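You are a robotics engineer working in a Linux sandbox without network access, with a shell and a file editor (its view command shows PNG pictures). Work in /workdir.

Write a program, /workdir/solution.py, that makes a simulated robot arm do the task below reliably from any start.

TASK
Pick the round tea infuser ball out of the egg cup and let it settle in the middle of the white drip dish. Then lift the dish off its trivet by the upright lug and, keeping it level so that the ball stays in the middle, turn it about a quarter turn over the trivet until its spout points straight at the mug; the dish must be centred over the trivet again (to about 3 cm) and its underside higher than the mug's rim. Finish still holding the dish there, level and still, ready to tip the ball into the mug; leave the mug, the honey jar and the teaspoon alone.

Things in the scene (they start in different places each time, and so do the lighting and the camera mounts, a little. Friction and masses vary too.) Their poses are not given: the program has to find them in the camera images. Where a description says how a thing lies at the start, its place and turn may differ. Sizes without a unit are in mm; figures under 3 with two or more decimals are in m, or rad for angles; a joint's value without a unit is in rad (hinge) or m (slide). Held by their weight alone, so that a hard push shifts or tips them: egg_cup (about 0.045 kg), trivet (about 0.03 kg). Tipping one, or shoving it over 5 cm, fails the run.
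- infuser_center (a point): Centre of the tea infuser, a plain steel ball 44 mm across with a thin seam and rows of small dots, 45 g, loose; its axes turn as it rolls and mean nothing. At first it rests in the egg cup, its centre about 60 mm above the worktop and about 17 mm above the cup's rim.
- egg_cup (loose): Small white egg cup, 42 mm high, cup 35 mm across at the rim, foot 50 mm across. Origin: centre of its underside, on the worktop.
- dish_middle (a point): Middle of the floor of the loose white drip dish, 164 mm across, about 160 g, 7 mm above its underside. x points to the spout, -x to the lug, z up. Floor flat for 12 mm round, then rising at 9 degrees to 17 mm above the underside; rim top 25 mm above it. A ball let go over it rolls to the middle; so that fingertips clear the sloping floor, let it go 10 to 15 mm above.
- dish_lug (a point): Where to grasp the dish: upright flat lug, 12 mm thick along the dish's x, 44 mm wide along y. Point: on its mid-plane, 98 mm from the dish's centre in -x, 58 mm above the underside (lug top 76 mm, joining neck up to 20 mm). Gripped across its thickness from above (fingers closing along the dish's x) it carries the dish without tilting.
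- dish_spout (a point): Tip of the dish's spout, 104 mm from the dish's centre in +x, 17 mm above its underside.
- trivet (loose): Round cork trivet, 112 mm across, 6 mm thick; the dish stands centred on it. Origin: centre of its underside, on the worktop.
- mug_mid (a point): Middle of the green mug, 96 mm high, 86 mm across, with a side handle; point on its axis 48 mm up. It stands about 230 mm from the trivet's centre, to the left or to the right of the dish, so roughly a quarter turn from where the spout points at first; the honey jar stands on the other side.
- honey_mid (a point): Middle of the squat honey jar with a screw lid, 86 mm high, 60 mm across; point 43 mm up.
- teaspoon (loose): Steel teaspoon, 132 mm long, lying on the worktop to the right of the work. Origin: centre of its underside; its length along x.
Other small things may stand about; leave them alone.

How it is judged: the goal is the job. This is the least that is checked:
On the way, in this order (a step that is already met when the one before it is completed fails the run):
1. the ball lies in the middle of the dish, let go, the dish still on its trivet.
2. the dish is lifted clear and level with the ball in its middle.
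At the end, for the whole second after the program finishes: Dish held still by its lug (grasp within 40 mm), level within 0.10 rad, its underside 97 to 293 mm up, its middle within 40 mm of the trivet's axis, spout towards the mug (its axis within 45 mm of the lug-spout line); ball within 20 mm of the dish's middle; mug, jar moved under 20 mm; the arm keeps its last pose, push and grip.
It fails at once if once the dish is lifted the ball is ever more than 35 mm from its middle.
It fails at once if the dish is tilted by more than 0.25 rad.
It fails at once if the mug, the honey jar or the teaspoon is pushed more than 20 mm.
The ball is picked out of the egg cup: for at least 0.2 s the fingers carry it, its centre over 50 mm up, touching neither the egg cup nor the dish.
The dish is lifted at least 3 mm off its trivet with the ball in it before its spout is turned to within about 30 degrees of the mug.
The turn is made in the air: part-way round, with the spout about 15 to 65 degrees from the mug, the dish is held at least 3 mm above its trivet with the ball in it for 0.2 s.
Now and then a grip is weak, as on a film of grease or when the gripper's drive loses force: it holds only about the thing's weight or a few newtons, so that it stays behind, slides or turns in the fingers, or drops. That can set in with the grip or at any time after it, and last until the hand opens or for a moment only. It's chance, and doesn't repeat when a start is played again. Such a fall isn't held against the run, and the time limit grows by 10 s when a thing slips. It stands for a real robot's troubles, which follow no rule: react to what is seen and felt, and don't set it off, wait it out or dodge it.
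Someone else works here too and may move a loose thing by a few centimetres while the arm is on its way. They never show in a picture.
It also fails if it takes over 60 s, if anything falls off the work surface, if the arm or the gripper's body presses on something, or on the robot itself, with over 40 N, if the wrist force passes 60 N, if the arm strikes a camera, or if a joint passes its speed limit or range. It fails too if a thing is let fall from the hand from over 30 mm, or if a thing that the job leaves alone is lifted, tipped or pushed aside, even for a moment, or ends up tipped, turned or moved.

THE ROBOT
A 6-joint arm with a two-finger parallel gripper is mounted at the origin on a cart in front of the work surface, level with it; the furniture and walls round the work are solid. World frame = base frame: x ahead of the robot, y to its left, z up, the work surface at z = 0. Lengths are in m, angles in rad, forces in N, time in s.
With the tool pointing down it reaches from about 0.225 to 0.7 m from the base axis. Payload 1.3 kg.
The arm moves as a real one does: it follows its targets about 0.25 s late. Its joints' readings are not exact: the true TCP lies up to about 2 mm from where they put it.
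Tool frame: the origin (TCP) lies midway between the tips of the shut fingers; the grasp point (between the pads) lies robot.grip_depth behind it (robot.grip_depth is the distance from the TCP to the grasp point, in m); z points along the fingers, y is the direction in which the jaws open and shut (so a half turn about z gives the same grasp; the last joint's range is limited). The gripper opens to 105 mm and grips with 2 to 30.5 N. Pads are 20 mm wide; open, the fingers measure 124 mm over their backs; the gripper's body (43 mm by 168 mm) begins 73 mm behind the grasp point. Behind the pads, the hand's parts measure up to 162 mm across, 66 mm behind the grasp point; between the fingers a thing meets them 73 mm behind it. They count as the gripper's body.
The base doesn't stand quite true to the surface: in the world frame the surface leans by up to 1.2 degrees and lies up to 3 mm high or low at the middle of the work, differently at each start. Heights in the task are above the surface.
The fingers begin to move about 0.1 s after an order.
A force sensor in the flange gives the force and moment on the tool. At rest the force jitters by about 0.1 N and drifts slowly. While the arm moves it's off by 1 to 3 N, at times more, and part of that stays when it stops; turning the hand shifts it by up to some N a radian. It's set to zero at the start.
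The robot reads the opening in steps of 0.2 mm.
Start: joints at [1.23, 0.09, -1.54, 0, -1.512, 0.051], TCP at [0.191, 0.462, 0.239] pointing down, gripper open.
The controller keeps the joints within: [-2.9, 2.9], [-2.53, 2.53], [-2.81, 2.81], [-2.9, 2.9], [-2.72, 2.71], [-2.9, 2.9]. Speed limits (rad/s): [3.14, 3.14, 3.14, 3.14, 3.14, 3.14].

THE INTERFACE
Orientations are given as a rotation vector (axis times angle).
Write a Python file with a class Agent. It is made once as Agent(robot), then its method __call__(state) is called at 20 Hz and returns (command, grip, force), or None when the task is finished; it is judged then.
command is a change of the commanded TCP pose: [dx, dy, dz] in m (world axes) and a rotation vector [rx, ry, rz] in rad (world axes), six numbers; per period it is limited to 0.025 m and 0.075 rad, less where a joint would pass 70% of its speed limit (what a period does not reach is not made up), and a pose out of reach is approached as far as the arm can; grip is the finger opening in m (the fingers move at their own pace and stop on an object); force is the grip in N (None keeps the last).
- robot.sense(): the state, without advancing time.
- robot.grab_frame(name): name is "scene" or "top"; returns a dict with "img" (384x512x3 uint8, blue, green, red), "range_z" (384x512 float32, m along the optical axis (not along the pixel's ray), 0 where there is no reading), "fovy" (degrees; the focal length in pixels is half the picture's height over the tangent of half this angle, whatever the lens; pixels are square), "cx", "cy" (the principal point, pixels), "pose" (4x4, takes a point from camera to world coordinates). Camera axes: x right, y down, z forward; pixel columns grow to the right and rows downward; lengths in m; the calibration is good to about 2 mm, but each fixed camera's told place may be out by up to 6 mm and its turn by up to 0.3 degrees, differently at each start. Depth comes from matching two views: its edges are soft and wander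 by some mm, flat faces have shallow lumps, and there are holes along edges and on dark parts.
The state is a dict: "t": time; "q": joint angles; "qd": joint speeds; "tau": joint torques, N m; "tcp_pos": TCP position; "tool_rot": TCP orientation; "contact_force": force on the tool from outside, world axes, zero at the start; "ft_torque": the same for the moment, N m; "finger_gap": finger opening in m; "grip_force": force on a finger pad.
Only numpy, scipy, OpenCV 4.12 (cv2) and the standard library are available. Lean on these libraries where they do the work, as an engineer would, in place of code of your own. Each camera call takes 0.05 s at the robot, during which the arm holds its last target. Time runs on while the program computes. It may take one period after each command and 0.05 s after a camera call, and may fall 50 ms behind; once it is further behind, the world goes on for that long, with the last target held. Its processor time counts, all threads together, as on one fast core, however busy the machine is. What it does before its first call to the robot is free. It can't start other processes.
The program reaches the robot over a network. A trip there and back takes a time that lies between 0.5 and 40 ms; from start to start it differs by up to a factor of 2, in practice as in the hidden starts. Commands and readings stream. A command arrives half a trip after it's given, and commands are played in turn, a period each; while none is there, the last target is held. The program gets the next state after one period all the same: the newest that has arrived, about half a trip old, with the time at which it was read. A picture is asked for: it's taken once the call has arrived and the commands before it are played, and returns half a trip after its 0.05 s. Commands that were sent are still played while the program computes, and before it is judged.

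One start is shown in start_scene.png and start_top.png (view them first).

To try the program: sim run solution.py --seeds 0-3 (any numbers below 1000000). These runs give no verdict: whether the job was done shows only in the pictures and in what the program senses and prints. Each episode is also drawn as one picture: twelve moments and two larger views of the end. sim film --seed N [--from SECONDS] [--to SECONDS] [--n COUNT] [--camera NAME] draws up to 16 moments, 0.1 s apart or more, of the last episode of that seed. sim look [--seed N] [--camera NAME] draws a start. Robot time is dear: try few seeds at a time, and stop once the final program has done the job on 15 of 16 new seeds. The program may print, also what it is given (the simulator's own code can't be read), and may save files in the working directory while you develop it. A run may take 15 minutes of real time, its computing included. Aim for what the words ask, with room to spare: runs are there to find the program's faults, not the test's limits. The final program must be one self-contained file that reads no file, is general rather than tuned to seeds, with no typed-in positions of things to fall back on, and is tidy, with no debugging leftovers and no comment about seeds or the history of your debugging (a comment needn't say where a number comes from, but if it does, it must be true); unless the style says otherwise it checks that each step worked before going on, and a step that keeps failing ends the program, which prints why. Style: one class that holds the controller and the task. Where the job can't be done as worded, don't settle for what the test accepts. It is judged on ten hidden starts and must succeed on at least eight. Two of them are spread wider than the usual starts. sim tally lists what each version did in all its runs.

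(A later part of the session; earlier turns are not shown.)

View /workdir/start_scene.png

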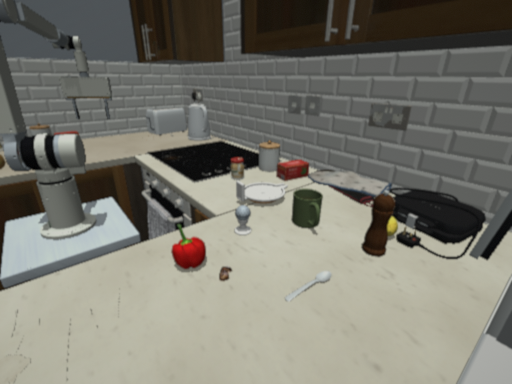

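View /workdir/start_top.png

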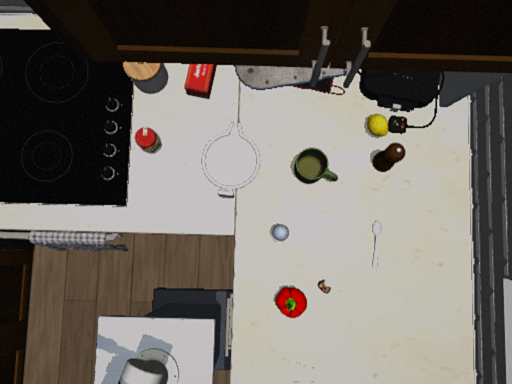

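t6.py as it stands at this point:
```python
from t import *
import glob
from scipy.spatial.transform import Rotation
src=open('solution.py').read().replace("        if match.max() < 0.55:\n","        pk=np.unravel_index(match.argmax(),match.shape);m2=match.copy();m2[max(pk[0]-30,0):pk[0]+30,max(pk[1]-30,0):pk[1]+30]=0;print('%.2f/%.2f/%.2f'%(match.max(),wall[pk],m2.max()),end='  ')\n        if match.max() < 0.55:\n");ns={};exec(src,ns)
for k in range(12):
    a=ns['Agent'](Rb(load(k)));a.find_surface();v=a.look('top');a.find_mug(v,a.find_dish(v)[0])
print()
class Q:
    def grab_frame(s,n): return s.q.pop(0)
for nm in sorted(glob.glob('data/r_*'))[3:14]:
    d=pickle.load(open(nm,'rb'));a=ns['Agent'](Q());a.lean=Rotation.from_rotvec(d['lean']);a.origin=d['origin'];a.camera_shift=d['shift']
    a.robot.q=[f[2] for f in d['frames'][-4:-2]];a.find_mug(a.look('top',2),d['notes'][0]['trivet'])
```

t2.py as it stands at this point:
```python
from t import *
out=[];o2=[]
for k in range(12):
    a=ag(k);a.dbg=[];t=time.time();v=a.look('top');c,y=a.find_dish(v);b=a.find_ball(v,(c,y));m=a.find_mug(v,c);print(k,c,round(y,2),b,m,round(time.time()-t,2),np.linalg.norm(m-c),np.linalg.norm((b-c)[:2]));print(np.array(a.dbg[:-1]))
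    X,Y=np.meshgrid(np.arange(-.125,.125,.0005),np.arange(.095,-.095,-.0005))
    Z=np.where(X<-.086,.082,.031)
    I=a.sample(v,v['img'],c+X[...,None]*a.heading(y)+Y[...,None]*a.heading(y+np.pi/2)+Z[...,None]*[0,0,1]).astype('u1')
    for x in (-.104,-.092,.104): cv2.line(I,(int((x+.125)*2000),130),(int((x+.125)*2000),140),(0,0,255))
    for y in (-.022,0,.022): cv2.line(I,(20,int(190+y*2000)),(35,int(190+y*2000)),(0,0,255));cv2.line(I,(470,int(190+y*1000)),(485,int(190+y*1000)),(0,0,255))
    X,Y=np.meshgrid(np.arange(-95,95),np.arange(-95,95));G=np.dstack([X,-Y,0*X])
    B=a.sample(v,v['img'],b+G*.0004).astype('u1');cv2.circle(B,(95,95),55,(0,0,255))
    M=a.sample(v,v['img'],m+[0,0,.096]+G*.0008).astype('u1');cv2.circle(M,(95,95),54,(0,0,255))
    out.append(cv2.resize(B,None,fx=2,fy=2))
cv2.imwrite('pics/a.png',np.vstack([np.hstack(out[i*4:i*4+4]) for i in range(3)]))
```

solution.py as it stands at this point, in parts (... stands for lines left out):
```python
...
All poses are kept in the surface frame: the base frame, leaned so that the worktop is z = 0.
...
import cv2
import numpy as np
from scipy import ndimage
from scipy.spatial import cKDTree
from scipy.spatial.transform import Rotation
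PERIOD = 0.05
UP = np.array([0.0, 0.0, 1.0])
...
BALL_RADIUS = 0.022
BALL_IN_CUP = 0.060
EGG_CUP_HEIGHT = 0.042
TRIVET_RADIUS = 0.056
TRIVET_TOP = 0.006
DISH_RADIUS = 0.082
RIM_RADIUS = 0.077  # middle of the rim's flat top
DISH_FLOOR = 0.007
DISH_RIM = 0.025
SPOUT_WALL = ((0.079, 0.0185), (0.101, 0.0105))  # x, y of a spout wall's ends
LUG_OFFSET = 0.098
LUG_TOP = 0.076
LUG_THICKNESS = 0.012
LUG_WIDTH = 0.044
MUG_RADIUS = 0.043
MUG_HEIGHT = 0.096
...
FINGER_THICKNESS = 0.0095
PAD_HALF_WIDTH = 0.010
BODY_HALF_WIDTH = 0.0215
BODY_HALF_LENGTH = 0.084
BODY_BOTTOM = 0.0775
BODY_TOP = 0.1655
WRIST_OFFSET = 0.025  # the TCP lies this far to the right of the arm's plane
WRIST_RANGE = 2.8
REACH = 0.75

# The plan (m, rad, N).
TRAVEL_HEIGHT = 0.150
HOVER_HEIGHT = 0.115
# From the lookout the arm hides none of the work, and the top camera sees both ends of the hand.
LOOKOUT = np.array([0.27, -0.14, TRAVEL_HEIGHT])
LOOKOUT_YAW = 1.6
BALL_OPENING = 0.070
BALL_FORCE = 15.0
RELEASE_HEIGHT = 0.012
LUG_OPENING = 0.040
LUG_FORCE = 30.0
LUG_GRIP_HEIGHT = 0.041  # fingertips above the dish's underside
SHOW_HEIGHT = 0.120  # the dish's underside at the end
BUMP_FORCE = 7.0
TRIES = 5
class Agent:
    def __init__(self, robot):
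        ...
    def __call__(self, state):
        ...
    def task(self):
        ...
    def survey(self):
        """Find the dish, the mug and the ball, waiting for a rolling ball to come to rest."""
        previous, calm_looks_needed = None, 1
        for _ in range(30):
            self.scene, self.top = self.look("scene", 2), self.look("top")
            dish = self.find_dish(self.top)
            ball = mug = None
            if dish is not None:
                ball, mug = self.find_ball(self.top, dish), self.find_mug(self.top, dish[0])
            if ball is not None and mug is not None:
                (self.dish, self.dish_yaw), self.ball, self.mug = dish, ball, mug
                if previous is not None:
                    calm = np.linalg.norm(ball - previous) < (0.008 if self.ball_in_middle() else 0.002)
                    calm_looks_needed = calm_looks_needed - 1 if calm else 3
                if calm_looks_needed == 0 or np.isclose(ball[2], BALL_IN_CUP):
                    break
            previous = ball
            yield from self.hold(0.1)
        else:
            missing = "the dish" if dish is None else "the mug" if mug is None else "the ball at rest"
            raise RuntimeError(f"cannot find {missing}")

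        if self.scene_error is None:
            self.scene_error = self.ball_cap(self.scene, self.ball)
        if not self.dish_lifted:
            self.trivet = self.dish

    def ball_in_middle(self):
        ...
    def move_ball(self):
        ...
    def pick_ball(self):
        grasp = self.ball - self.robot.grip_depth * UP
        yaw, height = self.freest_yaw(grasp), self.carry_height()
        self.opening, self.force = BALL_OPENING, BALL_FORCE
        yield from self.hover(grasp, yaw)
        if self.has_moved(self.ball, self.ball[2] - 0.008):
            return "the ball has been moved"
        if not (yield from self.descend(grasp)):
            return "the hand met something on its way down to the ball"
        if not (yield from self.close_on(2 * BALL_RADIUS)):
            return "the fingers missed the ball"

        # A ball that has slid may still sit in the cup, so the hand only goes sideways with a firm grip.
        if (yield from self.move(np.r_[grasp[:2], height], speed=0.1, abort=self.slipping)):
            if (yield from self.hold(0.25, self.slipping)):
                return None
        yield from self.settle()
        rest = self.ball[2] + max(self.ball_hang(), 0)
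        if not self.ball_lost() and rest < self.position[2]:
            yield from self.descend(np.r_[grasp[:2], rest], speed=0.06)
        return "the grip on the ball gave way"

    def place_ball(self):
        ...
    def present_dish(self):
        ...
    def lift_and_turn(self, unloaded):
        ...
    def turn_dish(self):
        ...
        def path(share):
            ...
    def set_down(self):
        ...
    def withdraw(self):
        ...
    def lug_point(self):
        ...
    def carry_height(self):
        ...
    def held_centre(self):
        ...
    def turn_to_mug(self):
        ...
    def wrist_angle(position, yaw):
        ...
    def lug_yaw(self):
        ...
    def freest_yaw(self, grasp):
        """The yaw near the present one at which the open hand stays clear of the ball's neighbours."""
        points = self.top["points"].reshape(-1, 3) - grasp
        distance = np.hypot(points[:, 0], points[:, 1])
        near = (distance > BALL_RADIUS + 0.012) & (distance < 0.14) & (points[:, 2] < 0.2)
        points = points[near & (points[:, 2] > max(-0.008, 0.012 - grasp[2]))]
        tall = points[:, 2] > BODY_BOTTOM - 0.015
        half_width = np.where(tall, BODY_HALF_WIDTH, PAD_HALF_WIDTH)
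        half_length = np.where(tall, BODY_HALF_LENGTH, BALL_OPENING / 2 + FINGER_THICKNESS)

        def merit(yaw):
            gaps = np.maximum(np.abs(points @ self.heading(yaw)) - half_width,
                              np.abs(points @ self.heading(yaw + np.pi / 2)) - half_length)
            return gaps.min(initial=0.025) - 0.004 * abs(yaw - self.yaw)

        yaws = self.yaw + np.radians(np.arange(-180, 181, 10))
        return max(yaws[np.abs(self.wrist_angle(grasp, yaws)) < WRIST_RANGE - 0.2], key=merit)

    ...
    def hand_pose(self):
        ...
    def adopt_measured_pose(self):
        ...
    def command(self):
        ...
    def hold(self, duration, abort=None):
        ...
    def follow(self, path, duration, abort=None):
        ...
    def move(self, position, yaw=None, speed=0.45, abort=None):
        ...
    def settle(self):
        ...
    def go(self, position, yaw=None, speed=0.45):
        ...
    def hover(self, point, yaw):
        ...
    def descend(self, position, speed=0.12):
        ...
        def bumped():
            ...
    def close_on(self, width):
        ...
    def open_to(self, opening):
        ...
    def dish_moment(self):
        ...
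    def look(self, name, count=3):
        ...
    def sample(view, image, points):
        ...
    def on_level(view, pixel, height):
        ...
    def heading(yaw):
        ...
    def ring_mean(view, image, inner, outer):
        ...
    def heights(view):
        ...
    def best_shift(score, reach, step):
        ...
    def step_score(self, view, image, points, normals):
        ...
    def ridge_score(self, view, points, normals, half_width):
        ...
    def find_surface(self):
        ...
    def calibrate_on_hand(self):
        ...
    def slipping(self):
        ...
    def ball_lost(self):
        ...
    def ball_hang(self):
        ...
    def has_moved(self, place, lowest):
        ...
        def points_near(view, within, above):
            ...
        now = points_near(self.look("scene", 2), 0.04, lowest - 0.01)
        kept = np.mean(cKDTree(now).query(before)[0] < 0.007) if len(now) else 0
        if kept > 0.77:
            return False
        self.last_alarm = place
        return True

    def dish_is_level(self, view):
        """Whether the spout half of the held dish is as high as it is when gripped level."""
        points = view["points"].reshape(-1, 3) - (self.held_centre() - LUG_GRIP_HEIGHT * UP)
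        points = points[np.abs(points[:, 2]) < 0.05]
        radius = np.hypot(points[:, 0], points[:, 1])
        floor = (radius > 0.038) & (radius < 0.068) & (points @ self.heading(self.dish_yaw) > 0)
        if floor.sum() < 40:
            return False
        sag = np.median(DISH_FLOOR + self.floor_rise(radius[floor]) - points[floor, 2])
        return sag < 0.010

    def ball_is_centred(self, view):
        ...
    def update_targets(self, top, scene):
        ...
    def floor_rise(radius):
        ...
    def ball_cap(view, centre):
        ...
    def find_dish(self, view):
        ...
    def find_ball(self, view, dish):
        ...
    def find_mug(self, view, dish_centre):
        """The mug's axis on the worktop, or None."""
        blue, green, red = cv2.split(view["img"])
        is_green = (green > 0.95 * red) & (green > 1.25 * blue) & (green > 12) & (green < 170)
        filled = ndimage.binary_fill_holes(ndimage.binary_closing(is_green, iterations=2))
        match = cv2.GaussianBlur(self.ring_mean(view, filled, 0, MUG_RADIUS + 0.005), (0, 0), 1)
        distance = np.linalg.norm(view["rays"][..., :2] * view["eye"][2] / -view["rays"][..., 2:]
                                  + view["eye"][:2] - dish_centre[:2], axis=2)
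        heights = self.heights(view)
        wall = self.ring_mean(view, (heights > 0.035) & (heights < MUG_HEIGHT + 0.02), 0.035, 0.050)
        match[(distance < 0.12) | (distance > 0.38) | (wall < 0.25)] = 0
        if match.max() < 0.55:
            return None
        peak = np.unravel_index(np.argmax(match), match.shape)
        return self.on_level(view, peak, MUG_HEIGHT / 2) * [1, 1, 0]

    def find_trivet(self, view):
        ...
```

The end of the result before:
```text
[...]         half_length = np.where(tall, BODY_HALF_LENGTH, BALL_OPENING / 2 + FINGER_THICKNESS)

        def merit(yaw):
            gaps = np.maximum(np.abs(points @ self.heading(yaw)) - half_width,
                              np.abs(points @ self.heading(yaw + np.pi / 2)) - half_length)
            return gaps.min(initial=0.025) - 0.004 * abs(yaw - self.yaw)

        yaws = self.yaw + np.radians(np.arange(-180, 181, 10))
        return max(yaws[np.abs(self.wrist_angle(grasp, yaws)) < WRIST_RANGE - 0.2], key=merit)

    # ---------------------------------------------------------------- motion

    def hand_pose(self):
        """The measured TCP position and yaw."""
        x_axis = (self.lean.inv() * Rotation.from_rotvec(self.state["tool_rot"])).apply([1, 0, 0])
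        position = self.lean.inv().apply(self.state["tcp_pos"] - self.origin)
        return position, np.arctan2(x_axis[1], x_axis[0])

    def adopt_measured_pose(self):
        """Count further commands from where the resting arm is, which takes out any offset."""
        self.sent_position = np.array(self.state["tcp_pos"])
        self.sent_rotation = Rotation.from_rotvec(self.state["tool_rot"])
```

```bash
cd /workdir; python3 - <<'E'
s=open('solution.py').read()
def rep(a,b):
    global s
    assert s.count(a)==1,a
    s=s.replace(a,b)
rep("        # A ball that has slid may still sit in the cup, so the hand only goes sideways with a firm grip.\n","        # A ball that has slid may still sit in the cup: only a firm grip may go on sideways.\n")
rep('''                    calm = np.linalg.norm(ball - previous) < (0.008 if self.ball_in_middle() else 0.002)
''','''                    rolled = np.linalg.norm(ball - previous)
                    calm = rolled < (0.008 if self.ball_in_middle() else 0.002)
''')
rep("green > 1.25 * blue","green > 1.19 * blue")
rep("WRIST_RANGE = 2.8","WRIST_RANGE = 2.6  # the part of the last joint's range used for the ball")
rep("WRIST_RANGE - 0.2","WRIST_RANGE")
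rep('''    def dish_is_level(self, view):''','''    def dish_is_level(self, view):''')
open('solution.py','w').write(s)
E
python3 t6.py; echo; python3 t2.py 2>&1 | grep -v '^\[\]' | cut -c1-110; sed -n '330,$p' solution.py
```

```text
0.95/0.72/0.09  0.97/0.76/0.09  0.97/0.77/0.09  0.96/0.80/0.14  0.96/0.87/0.05  0.94/0.68/0.09  0.92/0.71/0.06  0.96/0.62/0.09  0.95/0.84/0.08  0.95/0.73/0.09  0.96/0.80/0.09  0.95/0.75/0.12  
0.95/0.69/0.08  0.94/0.61/0.09  0.96/0.83/0.06  0.93/0.72/0.06  0.96/0.70/0.09  0.95/0.80/0.16  0.95/0.82/0.08  0.95/0.74/0.09  0.96/0.80/0.09  0.95/0.73/0.10  0.96/0.86/0.13  
0 [ 0.5281 -0.2106  0.    ] 0.12 [ 0.4393 -0.3031  0.06  ] [ 0.5701 -0.4193  0.    ] 0.16 0.21284810359819534 
1 [ 0.5654 -0.2033  0.    ] 6.0 [ 0.4135 -0.3033  0.06  ] [ 0.5149 -0.4268  0.    ] 0.13 0.22918476790395867 0
2 [ 0.5603 -0.2802  0.    ] 0.21 [ 0.3957 -0.2341  0.06  ] [ 0.534  -0.0236  0.    ] 0.13 0.2579589709067542 0
3 [ 0.5743 -0.2064  0.    ] 6.14 [ 0.4531 -0.2657  0.06  ] [ 0.5687 -0.4201  0.    ] 0.14 0.2137214242726692 0
4 [ 0.6022 -0.1989  0.    ] 6.06 [ 0.4763 -0.2959  0.06  ] [0.6693 0.05   0.    ] 0.13 0.2577488781138698 0.15
5 [ 0.527  -0.2104  0.    ] 6.25 [ 0.4012 -0.3371  0.06  ] [ 0.5315 -0.4218  0.    ] 0.12 0.21143719326424631 
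6 [ 0.5901 -0.2169  0.    ] 6.2 [ 0.4336 -0.2833  0.06  ] [ 0.5535 -0.4211  0.    ] 0.12 0.20747724733517312 0
7 [ 0.5539 -0.2022  0.    ] 6.25 [ 0.4708 -0.3369  0.06  ] [ 0.5678 -0.4115  0.    ] 0.12 0.20977086227580605 
8 [ 0.5133 -0.2875  0.    ] 5.97 [ 0.3915 -0.3737  0.06  ] [ 0.6114 -0.0438  0.    ] 0.12 0.26273890101211467 
9 [ 0.5447 -0.246   0.    ] 0.21 [ 0.4418 -0.3789  0.06  ] [ 0.554  -0.4583  0.    ] 0.13 0.21252647279279874 
10 [ 0.5579 -0.1972  0.    ] 6.02 [ 0.4452 -0.3413  0.06  ] [0.6329 0.0466 0.    ] 0.13 0.25511508898008256 0.
11 [ 0.5289 -0.2964  0.    ] 5.97 [ 0.3491 -0.4154  0.06  ] [ 0.4844 -0.5114  0.    ] 0.12 0.21956711896809103
        self.sent_rotation = Rotation.from_rotvec(self.state["tool_rot"])

    def command(self):
        """One period's step towards the intended pose."""
        shift = self.lean.apply(self.position) + self.origin - self.sent_position
        rotation = self.lean * Rotation.from_euler("xz", [np.pi, self.yaw])
        turn = (rotation * self.sent_rotation.inv()).as_rotvec()
        shift *= 0.024 / max(np.linalg.norm(shift), 0.024)
        turn *= 0.072 / max(np.linalg.norm(turn), 0.072)
        self.sent_position = self.sent_position + shift
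        self.sent_rotation = Rotation.from_rotvec(turn) * self.sent_rotation
        return np.r_[shift, turn], self.opening, self.force

    def hold(self, duration, abort=None):
        """Keep the target; False if abort() cut that short."""
        return (yield from self.follow(lambda _: (self.position, self.yaw), duration, abort))

    def follow(self, path, duration, abort=None):
        """Run smoothly along path(0..1); False if abort() stopped it."""
        count = int(np.ceil(duration / PERIOD - 1e-6))
        for step in range(1, count + 1):
            if abort is not None and abort():
                return False
            self.position, self.yaw = path((1 - np.cos(np.pi * step / count)) / 2)
            yield self.command()
        return True

    def move(self, position, yaw=None, speed=0.45, abort=None):
        """A straight move with the given top speed; False if abort() stopped it."""
        start, start_yaw = self.position, self.yaw
        shift, turn = position - start, 0.0 if yaw is None else yaw - start_yaw
        duration = max(0.4, np.pi / 2 * max(np.linalg.norm(shift) / speed, abs(turn) / 1.3))
        return (yield from self.follow(lambda s: (start + s * shift, start_yaw + s * turn),
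                                       duration, abort))

    def settle(self):
        """Wait until the arm has caught up with its target."""
        yield from self.hold(0.3)
        for _ in range(20):
            if np.abs(self.state["qd"]).max() < 0.012:
                return
            yield self.command()

    def go(self, position, yaw=None, speed=0.45):
        """Move through free space and check that the hand has arrived."""
        yield from self.move(position, yaw, speed)
        for _ in range(TRIES):
            yield from self.settle()
            self.adopt_measured_pose()
            reached, reached_yaw = self.hand_pose()
            yaw_error = (reached_yaw - self.yaw + np.pi) % (2 * np.pi) - np.pi
            if np.linalg.norm(reached - position) < 0.004 and abs(yaw_error) < 0.03:
                return
            yaw, self.position, self.yaw = self.yaw, reached, self.yaw + yaw_error
            yield from self.move(position, yaw, speed)
        raise RuntimeError(f"the arm cannot reach {np.round(position, 3)}")

    def hover(self, point, yaw):
        yield from self.move(np.r_[point[:2], TRAVEL_HEIGHT], yaw)
        yield from self.go(np.r_[point[:2], HOVER_HEIGHT], speed=0.2)

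    def descend(self, position, speed=0.12):
        """Move down; stop and return False if the hand is pushed back."""
        before = self.state["contact_force"][2]

        def bumped():
            return self.state["contact_force"][2] - before > BUMP_FORCE

        if (yield from self.move(position, speed=speed, abort=bumped)):
            if (yield from self.hold(0.35, bumped)):
                return True
        self.position = np.r_[position[:2], self.hand_pose()[0][2] + 0.002]
        yield from self.settle()
        return False

    def close_on(self, width):
        """Close gently; True if the fingers stop at the expected width."""
        while self.opening > width - 0.004:
            self.opening -= 0.004
            yield self.command()
        self.opening = 0
        for _ in range(12):
            gap = self.state["finger_gap"]
            yield self.command()
            self.gripped_gap = self.state["finger_gap"]
            if abs(self.gripped_gap - gap) < 0.0003 and self.state["grip_force"] > 0.8 * self.force:
                break
        return abs(self.gripped_gap - width) < 0.003

    def open_to(self, opening):
        self.opening = opening
        for _ in range(20):
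            yield self.command()
            if self.state["finger_gap"] > opening - 0.004:
                return
        raise RuntimeError("the fingers do not open")

    def dish_moment(self):
        """The moment on the tool in the sense in which the dish hangs on it, briefly averaged."""
        readings = []
        for _ in range(3):
            yield self.command()
            readings.append(self.state["ft_torque"] @ self.heading(self.dish_yaw + np.pi / 2))
        return np.mean(readings)

    # ---------------------------------------------------------------- pictures

    def look(self, name, count=3):
        """Average a few frames; return the picture, its points and the camera model."""
        frames = [self.robot.grab_frame(name) for _ in range(count)]
        first = frames[0]
        depths = np.stack([f["range_z"] for f in frames])
        readings = np.count_nonzero(depths, axis=0)
        depth = np.where(readings > 0, depths.sum(axis=0) / np.maximum(readings, 1), np.nan)
        rows, cols = depth.shape
        focal = rows / 2 / np.tan(np.radians(first["fovy"]) / 2)
        u, v = np.meshgrid((np.arange(cols) - first["cx"]) / focal,
                           (np.arange(rows) - first["cy"]) / focal)
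        axes = self.lean.inv().as_matrix() @ first["pose"][:3, :3]
        eye = self.lean.inv().apply(first["pose"][:3, 3] - self.origin) + self.camera_shift[name]
        rays = np.dstack([u, v, np.ones_like(u)]) @ axes.T
        return {"img": sum(f["img"].astype(np.float32) for f in frames) / count,
                "points": (eye + rays * depth[..., None]).astype(np.float32),
                "rays": rays, "axes": axes, "eye": eye, "focal": focal,
                "centre": np.array([first["cx"], first["cy"]])}

    @staticmethod
    def sample(view, image, points):
        """Values of an image of this view at an (m, n, 3) array of points."""
        local = (points - view["eye"]) @ view["axes"]
        pixels = local[..., :2] / local[..., 2:] * view["focal"] + view["centre"]
        return cv2.remap(image, pixels.astype(np.float32), None, cv2.INTER_LINEAR)

    @staticmethod
    def on_level(view, pixel, height):
        """Where the ray through a (row, column) pixel passes the given height."""
        ray = view["rays"][int(round(pixel[0])), int(round(pixel[1]))]
        return view["eye"] + ray * (height - view["eye"][2]) / ray[2]

    @staticmethod
    def heading(yaw):
        """Horizontal unit vector(s) at the given angle(s)."""
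        return np.stack([np.cos(yaw), np.sin(yaw), np.zeros_like(yaw)], axis=-1)

    @staticmethod
    def ring_mean(view, image, inner, outer):
        """Mean of a top-view image over a ring (radii in m) about every pixel."""
        pixel = view["eye"][2] / view["focal"]
        n = int(outer / pixel) + 1
        radius = np.hypot(*np.mgrid[-n:n + 1, -n:n + 1]) * pixel
        kernel = ((radius >= inner) & (radius <= outer)).astype(np.float32)
        return cv2.filter2D(image.astype(np.float32), -1, kernel / kernel.sum())

    @staticmethod
    def heights(view):
        """Height of every pixel, with holes filled from the nearest reading."""
        if "heights" not in view:
            z = view["points"][..., 2]
            nearest = ndimage.distance_transform_edt(np.isnan(z), return_distances=False,
                                                     return_indices=True)
            view["heights"] = cv2.medianBlur(z[tuple(nearest)], 3)
        return view["heights"]

    @staticmethod
    def best_shift(score, reach, step):
        """The horizontal shift with the highest score, searched on a grid and then more finely."""
        shift = np.zeros(3)
        for half, pitch in ((reach, step), (step, step / 4)):
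            ticks = np.arange(-half, half + pitch / 2, pitch)
            shifts = shift + np.stack(np.meshgrid(ticks, ticks, [0.0]), axis=-1).reshape(-1, 3)
            scores = score(shifts[:, None])
            shift = shifts[np.argmax(scores)]
        return shift, scores.max()

    def step_score(self, view, image, points, normals):
        """How clearly an image falls from the points' inner side to their outer side."""
        step = (self.sample(view, image, points - 0.0018 * normals)
                - self.sample(view, image, points + 0.0018 * normals))
        return np.sqrt(np.maximum(step, 0)).mean(axis=1)

    def ridge_score(self, view, points, normals, half_width):
        """How clearly the points lie along a bright strip with darker flanks."""
        grey = cv2.cvtColor(view["img"], cv2.COLOR_BGR2GRAY)
        middle = self.sample(view, grey, points)
        score = 0
        for side in (-half_width, half_width):
            drop = middle - self.sample(view, grey, points + side * normals)
            score = score + (np.sign(drop) * np.sqrt(np.abs(drop))).mean(axis=1)
        return score / 2

    # ---------------------------------------------------------------- calibration

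    def find_surface(self):
        """Fit the worktop in both cameras and make it the plane z = 0."""
        planes = {}
        for name in self.camera_shift:
            points = self.look(name, 1)["points"][::2, ::2].reshape(-1, 3)
            reach = np.hypot(points[:, 0], points[:, 1])
            points = points[(np.abs(points[:, 2]) < 0.03) & (reach > 0.3) & (reach < 0.8)]
            if name == "top":
                middle = np.median(points, axis=0) * [1, 1, 0]
            design = np.c_[points[:, :2] - middle[:2], np.ones(len(points))]
            inliers = np.ones(len(points), bool)
            for band in (0.015, 0.010, 0.007, 0.007, 0.007):
                planes[name] = np.linalg.lstsq(design[inliers], points[inliers, 2], rcond=None)[0]
                inliers = np.abs(design @ planes[name] - points[:, 2]) < band
        slope_x, slope_y, level = np.mean(list(planes.values()), axis=0)
        # The cameras' heights are less sure than the base's, so they count for little.
        level = np.clip(0.3 * level, -0.003, 0.003)
        self.lean = Rotation.from_rotvec([slope_y, -slope_x, 0])
        self.origin = middle + level * UP - self.lean.apply(middle)
        for name, plane in planes.items():
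            self.camera_shift[name] = (level - plane[2]) * UP

    def calibrate_on_hand(self):
        """Shift the top camera so that it sees the gripper's body where the arm says it is."""
        edges = []
        for end in (-1, 1):
            edges += [(x, end * BODY_HALF_LENGTH, 0, end) for x in np.linspace(-0.018, 0.018, 16)]
            edges += [(side * BODY_HALF_WIDTH, end * y, side, 0)
                      for side in (-1, 1) for y in np.linspace(0.05, 0.08, 8)]
        position, yaw = self.hand_pose()
        axes = self.heading(yaw + np.array([0, np.pi / 2]))
        outline = position + BODY_TOP * UP + np.array(edges)[:, :2] @ axes
        normals = np.array(edges)[:, 2:] @ axes
        view = self.look("top", 2)
        blue = cv2.split(view["img"])[0]
        shift, score = self.best_shift(lambda s: self.step_score(view, blue, outline + s, normals),
                                       0.018, 0.001)
        if score < 3:
            raise RuntimeError("the top camera does not see the hand")
        self.camera_shift["top"] = self.camera_shift["top"] - shift

    # ---------------------------------------------------------------- checks

    def slipping(self):
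        """Whether the grip has lost force or the thing has shifted between the fingers."""
        return (abs(self.state["finger_gap"] - self.gripped_gap) > 0.0015
                or self.state["grip_force"] < 0.4 * self.force)

    def ball_lost(self):
        return self.state["finger_gap"] < BALL_RADIUS

    def ball_hang(self):
        """How far the held ball's centre is below the fingertips; a narrower gap means it has slid."""
        gap = self.state["finger_gap"]
        if gap > self.gripped_gap - 0.0005:
            return -self.robot.grip_depth
        return np.sqrt(self.gripped_gap ** 2 - gap ** 2) / 2

    def has_moved(self, place, lowest):
        """Whether the scene camera misses the part of a thing that it saw there in the survey.

        The hand hides the place from the top camera. An alarm is not repeated once a new survey
        has found the thing in the same place.
        """
        if self.last_alarm is not None and np.linalg.norm(place - self.last_alarm) < 0.005:
            return False

        def points_near(view, within, above):
            points = view["points"].reshape(-1, 3)
            points = points[(points[:, 2] > above) & (points[:, 2] < 0.09)]
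            return points[np.linalg.norm(points[:, :2] - place[:2], axis=1) < within]

        before = points_near(self.scene, 0.03, lowest)
        if len(before) < 15:
            return False
        now = points_near(self.look("scene", 2), 0.04, lowest - 0.01)
        kept = np.mean(cKDTree(now).query(before)[0] < 0.007) if len(now) else 0
        if kept > 0.77:
            return False
        self.last_alarm = place
        return True

    def dish_is_level(self, view):
        """Whether the spout half of the held dish is as high as it is when gripped level."""
        points = view["points"].reshape(-1, 3) - (self.held_centre() - LUG_GRIP_HEIGHT * UP)
        points = points[np.abs(points[:, 2]) < 0.05]
        radius = np.hypot(points[:, 0], points[:, 1])
        floor = (radius > 0.038) & (radius < 0.068) & (points @ self.heading(self.dish_yaw) > 0)
        if floor.sum() < 40:
            return False
        sag = np.median(DISH_FLOOR + self.floor_rise(radius[floor]) - points[floor, 2])
        return sag < 0.010

    def ball_is_centred(self, view):
        """False if the scene camera shows the ball away from the held dish's middle."""
        middle = self.held_centre() + (DISH_FLOOR + BALL_RADIUS - LUG_GRIP_HEIGHT) * UP
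        offset = self.ball_cap(view, middle)
        if offset is None or self.scene_error is None:
            return True
        return np.linalg.norm(offset - self.scene_error) < 0.020

    def update_targets(self, top, scene):
        """Look for the trivet and the mug again; True if both are where they were."""
        unchanged = True
        trivet, mug = self.find_trivet(scene), self.find_mug(top, self.trivet)
        if trivet is not None and np.linalg.norm(trivet - self.trivet) > 0.016:
            self.trivet, unchanged = trivet, False
        if mug is not None and np.linalg.norm(mug - self.mug) > 0.012:
            self.mug, unchanged = mug, False
        return unchanged

    @staticmethod
    def floor_rise(radius):
        """Height of the dish's floor above its middle."""
        return np.tan(np.radians(9)) * np.maximum(radius - 0.012, 0)

    @staticmethod
    def ball_cap(view, centre):
        """Horizontal offset of the ball's visible top from its expected centre, or None if hidden."""
        points = view["points"].reshape(-1, 3) - centre
        points = points[(points[:, 2] > 0.006) & (points[:, 2] < 0.03), :2]
        points = points[np.linalg.norm(points, axis=1) < 0.055]
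        return np.median(points, axis=0) if len(points) >= 20 else None

    # ---------------------------------------------------------------- finding things

    def find_dish(self, view):
        """The dish's centre (on the worktop) and the angle of its spout, or None."""
        heights = self.heights(view)
        shallow = (heights > 0.008) & (heights < 0.042) & (view["img"].min(axis=2) > 45)
        match = (self.ring_mean(view, shallow, 0.025, 0.075)
                 - self.ring_mean(view, shallow, 0.090, 0.110))
        if match.max() < 0.4:
            return None
        peak = np.unravel_index(np.argmax(match), match.shape)
        centre = self.on_level(view, peak, TRIVET_TOP + DISH_RIM)

        spokes = self.heading(np.linspace(0, 2 * np.pi, 90, endpoint=False))
        rim = centre + RIM_RADIUS * spokes
        shift, _ = self.best_shift(lambda s: self.ridge_score(view, rim + s, spokes, 0.004),
                                   0.010, 0.001)
        centre = (centre + shift) * [1, 1, 0]

        yaws = np.radians(np.arange(0.0, 360.0))
        along, across = self.heading(yaws)[:, None], self.heading(yaws + np.pi / 2)[:, None]
        span = np.linspace(-1, 1, 9)[:, None]
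        lug = centre + (TRIVET_TOP + LUG_TOP) * UP - LUG_OFFSET * along + LUG_WIDTH / 2 * span * across
        spout = centre + (TRIVET_TOP + DISH_RIM) * UP + 0.095 * along + 0.016 * span * across
        lug_heights = self.sample(view, heights, lug)
        lug_match = np.where(lug_heights < 0.11, np.clip(lug_heights / 0.07, 0, 1), 0).mean(axis=1)
        spout_match = self.sample(view, shallow.astype(np.float32), spout).mean(axis=1)
        fit = ndimage.gaussian_filter1d(lug_match + 0.6 * spout_match, 3, mode="wrap")
        if fit.max() < 0.7:
            return None

        near = (np.argmax(fit) + np.arange(-7, 8)) % len(yaws)
        along, across = along[near], across[near]
        x, y = np.linspace(*SPOUT_WALL, 10).T[..., None]
        walls = centre + (TRIVET_TOP + DISH_RIM) * UP + x * along
        sharpness = sum(self.ridge_score(view, walls + side * y * across, across, 0.004)
                        for side in (-1, 1))
        return centre, yaws[near[np.argmax(sharpness)]]

    def find_ball(self, view, dish):
        """The ball's centre, whether it is in the cup, in the dish or on the worktop, or None."""
        dish_centre, dish_yaw = dish
        lug = dish_centre - LUG_OFFSET * self.heading(dish_yaw)
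        heights = self.heights(view)
        blue, green, red = cv2.split(view["img"])
        # Steel is bluer than the worktop, in the light and in shadow alike.
        blueness = 600 * (blue - np.maximum(red, green)) / (blue + green + red + 30)
        blueness -= np.median(blueness[np.abs(heights) < 0.005])
        steel = (self.ring_mean(view, blueness, 0, 0.016) > 0) & (red > 35)
        raised = np.clip(heights, 0, 0.1)
        top = self.ring_mean(view, raised, 0, 0.012)
        bump = top - self.ring_mean(view, raised, 0.030, 0.038)
        by_arm = cv2.dilate(heights, np.ones((11, 11))) > 0.11
        bump[~steel | by_arm | (top < 0.030) | (top > 0.088) | (bump < 0.4 * top)] = 0
        peaks = np.argwhere((bump > 0) & (bump == cv2.dilate(bump, np.ones((11, 11)))))

        spokes = self.heading(np.linspace(0, 2 * np.pi, 48, endpoint=False))
        found, best = None, 8.5
        for peak in map(tuple, peaks):
            centre = self.on_level(view, peak, top[peak] - BALL_RADIUS + 0.003)
            if np.linalg.norm((centre - lug)[:2]) < 0.02 or np.linalg.norm(centre[:2]) > REACH:
                continue
            from_dish = np.linalg.norm((centre - dish_centre)[:2])
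            if from_dish < DISH_RADIUS:
                height = TRIVET_TOP + DISH_FLOOR + self.floor_rise(from_dish) + BALL_RADIUS
            else:
                height = BALL_IN_CUP if centre[2] > 0.042 else BALL_RADIUS
            centre = self.on_level(view, peak, height)
            outline = centre + BALL_RADIUS * spokes
            shift, score = self.best_shift(
                lambda s: self.step_score(view, red, outline + s, -spokes)
                + self.step_score(view, blueness, outline + s, spokes)
                + self.step_score(view, blue, outline - 0.004 * spokes + s, spokes), 0.010, 0.001)
            # The empty egg cup looks a little like a ball on the worktop.
            if score > best and (height > BALL_RADIUS or score > 11.5):
                found, best = centre + shift, score
        return found

    def find_mug(self, view, dish_centre):
        """The mug's axis on the worktop, or None."""
        blue, green, red = cv2.split(view["img"])
        is_green = (green > 0.95 * red) & (green > 1.19 * blue) & (green > 12) & (green < 170)
        filled = ndimage.binary_fill_holes(ndimage.binary_closing(is_green, iterations=2))
        match = cv2.GaussianBlur(self.ring_mean(view, filled, 0, MUG_RADIUS + 0.005), (0, 0), 1)
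        distance = np.linalg.norm(view["rays"][..., :2] * view["eye"][2] / -view["rays"][..., 2:]
                                  + view["eye"][:2] - dish_centre[:2], axis=2)
        heights = self.heights(view)
        wall = self.ring_mean(view, (heights > 0.035) & (heights < MUG_HEIGHT + 0.02), 0.035, 0.050)
        match[(distance < 0.12) | (distance > 0.38) | (wall < 0.25)] = 0
        if match.max() < 0.55:
            return None
        peak = np.unravel_index(np.argmax(match), match.shape)
        return self.on_level(view, peak, MUG_HEIGHT / 2) * [1, 1, 0]

    def find_trivet(self, view):
        """The trivet's centre under the raised dish, from the scene camera, or None."""
        pitch = 0.002
        ticks = np.arange(-65, 66) * pitch
        grid = self.trivet + np.stack(np.meshgrid(ticks, ticks, [TRIVET_TOP]), axis=-1)[:, :, 0]
        blue, green, red = cv2.split(self.sample(view, view["img"], grid))
        flat = np.abs(self.sample(view, self.heights(view), grid)) < 0.02
        cork = (red > 1.1 * green) & (red > 1.38 * blue) & flat
        n = round(TRIVET_RADIUS / pitch)
        disc = (np.hypot(*np.mgrid[-n:n + 1, -n:n + 1]) <= n).astype(np.float32)
        match = cv2.filter2D(cork.astype(np.float32), -1, disc / disc.sum())
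        if match.max() < 0.7 or self.scene_error is None:
            return None
        return np.r_[grid[match > match.max() - 0.02].mean(axis=0)[:2] - self.scene_error, 0]
```

```bash
cd /workdir; python3 - <<'E'
s=open('solution.py').read()
a='''        self.opening = opening
        for _ in range(20):'''
assert a in s
s=s.replace(a,a.replace('20','40'));open('solution.py','w').write(s)
E
sim run solution.py --seeds 100-107; sim tally | tail -2
```

```text
seed 100: ran (24.72 s, 0.18 s of it while the program computed)
  peaks (forces smoothed over 0.04 s; joint_speed as a share of its limit): {'wrist_N': 1.95, 'joint_speed': 0.57}
  printed:
    Done at 23.4 s.
seed 101: ran (23.71 s, 0.17 s of it while the program computed)
  peaks (forces smoothed over 0.04 s; joint_speed as a share of its limit): {'wrist_N': 2.54, 'joint_speed': 0.59}
  printed:
    Done at 22.4 s.
seed 102: ran (32.27 s, 0.18 s of it while the program computed)
  peaks (forces smoothed over 0.04 s; joint_speed as a share of its limit): {'wrist_N': 2.28, 'joint_speed': 0.59}
  printed:
    7.8 s: the grip on the ball gave way
    Done at 31.0 s.
seed 103: ran (26.98 s, 0.13 s of it while the program computed)
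  peaks (forces smoothed over 0.04 s; joint_speed as a share of its limit): {'wrist_N': 1.83, 'joint_speed': 0.59}
  printed:
    Done at 25.7 s.
seed 104: ran (23.7 s, 0.11 s of it while the program computed)
  peaks (forces smoothed over 0.04 s; joint_speed as a share of its limit): {'wrist_N': 2.68, 'joint_speed': 0.58}
  printed:
    Done at 22.4 s.
seed 105: ran (25.02 s, 0.24 s of it while the program computed)
  peaks (forces smoothed over 0.04 s; joint_speed as a share of its limit): {'wrist_N': 2.47, 'joint_speed': 0.58}
  printed:
    Done at 23.7 s.
seed 106: ran (24.16 s, 0.28 s of it while the program computed)
  peaks (forces smoothed over 0.04 s; joint_speed as a share of its limit): {'wrist_N': 1.9, 'joint_speed': 0.6}
  printed:
    Done at 22.9 s.
seed 107: ran (24.15 s, 0.11 s of it while the program computed)
  peaks (forces smoothed over 0.04 s; joint_speed as a share of its limit): {'wrist_N': 2.24, 'joint_speed': 0.58}
  printed:
    Done at 22.9 s.
seed 100 drawn, picture: /workdir/pics/film_37_100.png
seed 101 drawn, picture: /workdir/pics/film_37_101.png
seed 102 drawn, picture: /workdir/pics/film_37_102.png
seed 103 drawn, picture: /workdir/pics/film_37_103.png
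seed 104 drawn, picture: /workdir/pics/film_37_104.png
seed 105 drawn, picture: /workdir/pics/film_37_105.png
seed 106 drawn, picture: /workdir/pics/film_37_106.png
seed 107 drawn, picture: /workdir/pics/film_37_107.png
8 run
version 9, dev.py: 1 runs, on seeds 15; peak wrist force 3 N, highest fall 6 mm, largest shift of a thing to be left alone 4 mm
version 10, solution.py as it stands: 8 runs, on seeds 100-107; peak wrist force 3 N, highest fall 5 mm, largest shift of a thing to be left alone 6 mm
```

```bash
cd /workdir; sim run solution.py --seeds 108-115; sim tally | tail -1; cat > m.py <<'E'
import cv2,glob,numpy as np,sys
for nm,rng in(('a',range(100,108)),('b',range(108,116))):
    o=[]
    for s in rng:
        I=cv2.imread(sorted(glob.glob(f'pics/film_*_{s}.png'))[-1])[675:]
        T=np.hstack([cv2.resize(I[90:340,110:490],None,fx=1.3,fy=1.3),cv2.resize(I[110:300,770:1060],(496,325))]);cv2.putText(T,str(s),(5,25),0,.8,(0,0,255),2);o.append(T)
    cv2.imwrite(f'pics/{nm}.png',np.vstack([np.hstack(o[i:i+2]) for i in range(0,8,2)]))
E
python3 m.py
```

View /workdir/pics/a.png

View /workdir/pics/b.png

```text
seed 108: ran (25.4 s, 0.11 s of it while the program computed)
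  peaks (forces smoothed over 0.04 s; joint_speed as a share of its limit): {'wrist_N': 2.41, 'joint_speed': 0.59}
  printed:
    Done at 24.1 s.
seed 109: ran (26.92 s, 0.14 s of it while the program computed)
  peaks (forces smoothed over 0.04 s; joint_speed as a share of its limit): {'wrist_N': 1.89, 'joint_speed': 0.58}
  printed:
    Done at 25.6 s.
seed 110: ran (25.86 s, 0.12 s of it while the program computed)
  peaks (forces smoothed over 0.04 s; joint_speed as a share of its limit): {'wrist_N': 2.65, 'joint_speed': 0.6}
  printed:
    Done at 24.6 s.
seed 111: ran (24.28 s, 0.1 s of it while the program computed)
  peaks (forces smoothed over 0.04 s; joint_speed as a share of its limit): {'wrist_N': 2.31, 'joint_speed': 0.58}
  printed:
    Done at 23.0 s.
seed 112: ran (23.76 s, 0.22 s of it while the program computed)
  peaks (forces smoothed over 0.04 s; joint_speed as a share of its limit): {'wrist_N': 2.56, 'joint_speed': 0.59}
  printed:
    Done at 22.5 s.
seed 113: ran (26.92 s, 0.17 s of it while the program computed)
  peaks (forces smoothed over 0.04 s; joint_speed as a share of its limit): {'wrist_N': 2.8, 'joint_speed': 0.58}
  printed:
    Done at 25.6 s.
seed 114: ran (32.72 s, 0.19 s of it while the program computed)
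  peaks (forces smoothed over 0.04 s; joint_speed as a share of its limit): {'wrist_N': 2.68, 'joint_speed': 0.58}
  printed:
    7.3 s: the grip on the ball gave way
    Done at 31.4 s.
seed 115: ran (25.84 s, 0.12 s of it while the program computed)
  peaks (forces smoothed over 0.04 s; joint_speed as a share of its limit): {'wrist_N': 2.59, 'joint_speed': 0.57}
  printed:
    Done at 24.5 s.
seed 108 drawn, picture: /workdir/pics/film_45_108.png
seed 109 drawn, picture: /workdir/pics/film_45_109.png
seed 110 drawn, picture: /workdir/pics/film_45_110.png
seed 111 drawn, picture: /workdir/pics/film_45_111.png
seed 112 drawn, picture: /workdir/pics/film_45_112.png
seed 113 drawn, picture: /workdir/pics/film_45_113.png
seed 114 drawn, picture: /workdir/pics/film_45_114.png
seed 115 drawn, picture: /workdir/pics/film_45_115.png
8 run
version 10, solution.py as it stands: 16 runs, on seeds 100-115; peak wrist force 3 N, highest fall 6 mm, largest shift of a thing to be left alone 6 mm
```

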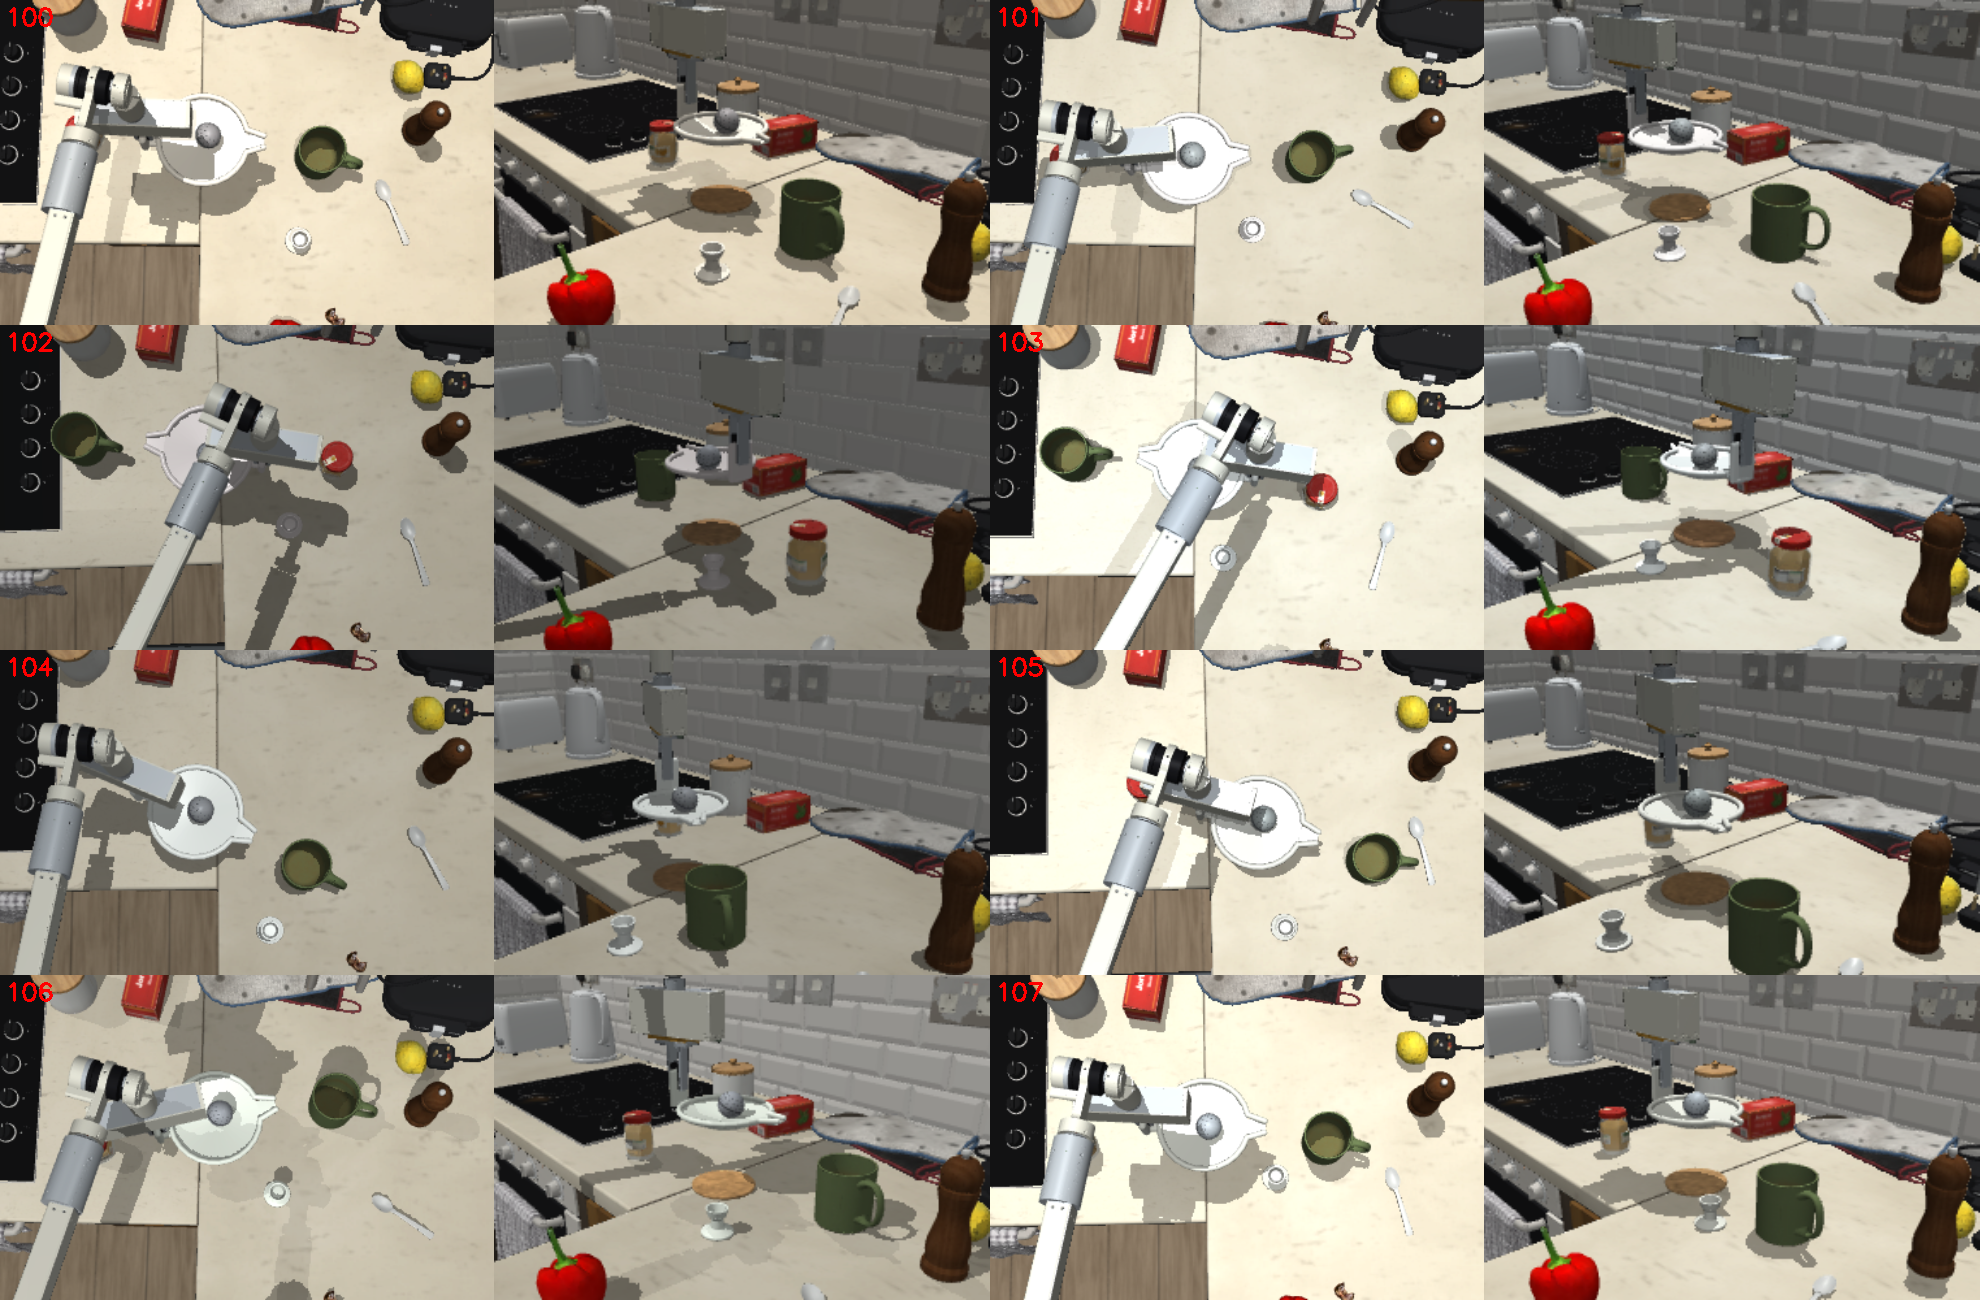

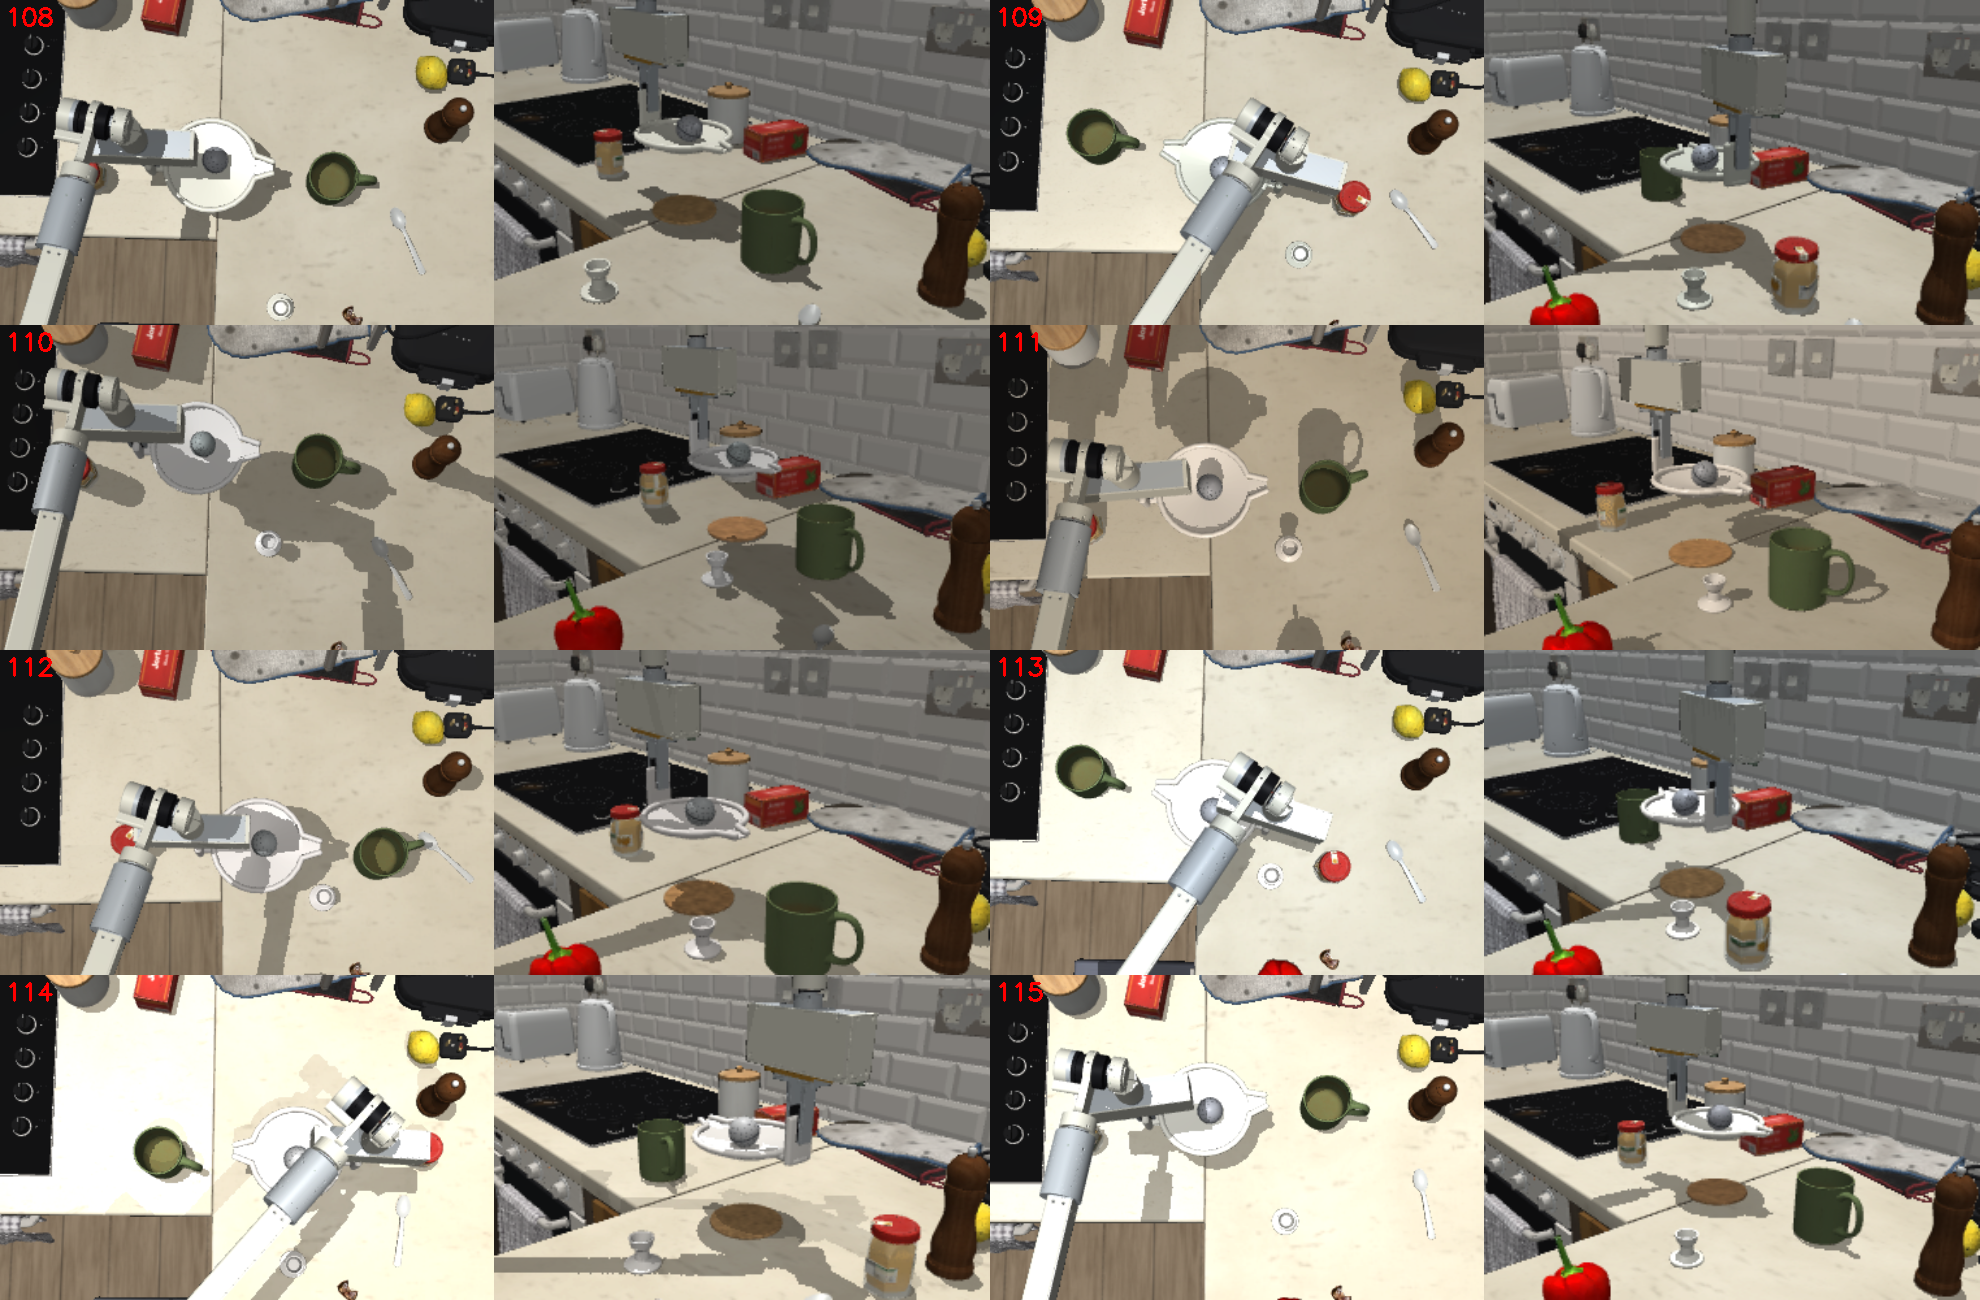

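```bash
cd /workdir; rm -rf data __pycache__ cap.py cap2.py dev.py inj.py m.py mk.py p.py pl.py t.py t[2-6].py u.py v.py; ls; sim tally | tail -1
```

```text
pics
solution.py
start_scene.png
start_top.png
version 10, solution.py as it stands: 16 runs, on seeds 100-115; peak wrist force 3 N, highest fall 6 mm, largest shift of a thing to be left alone 6 mm
```

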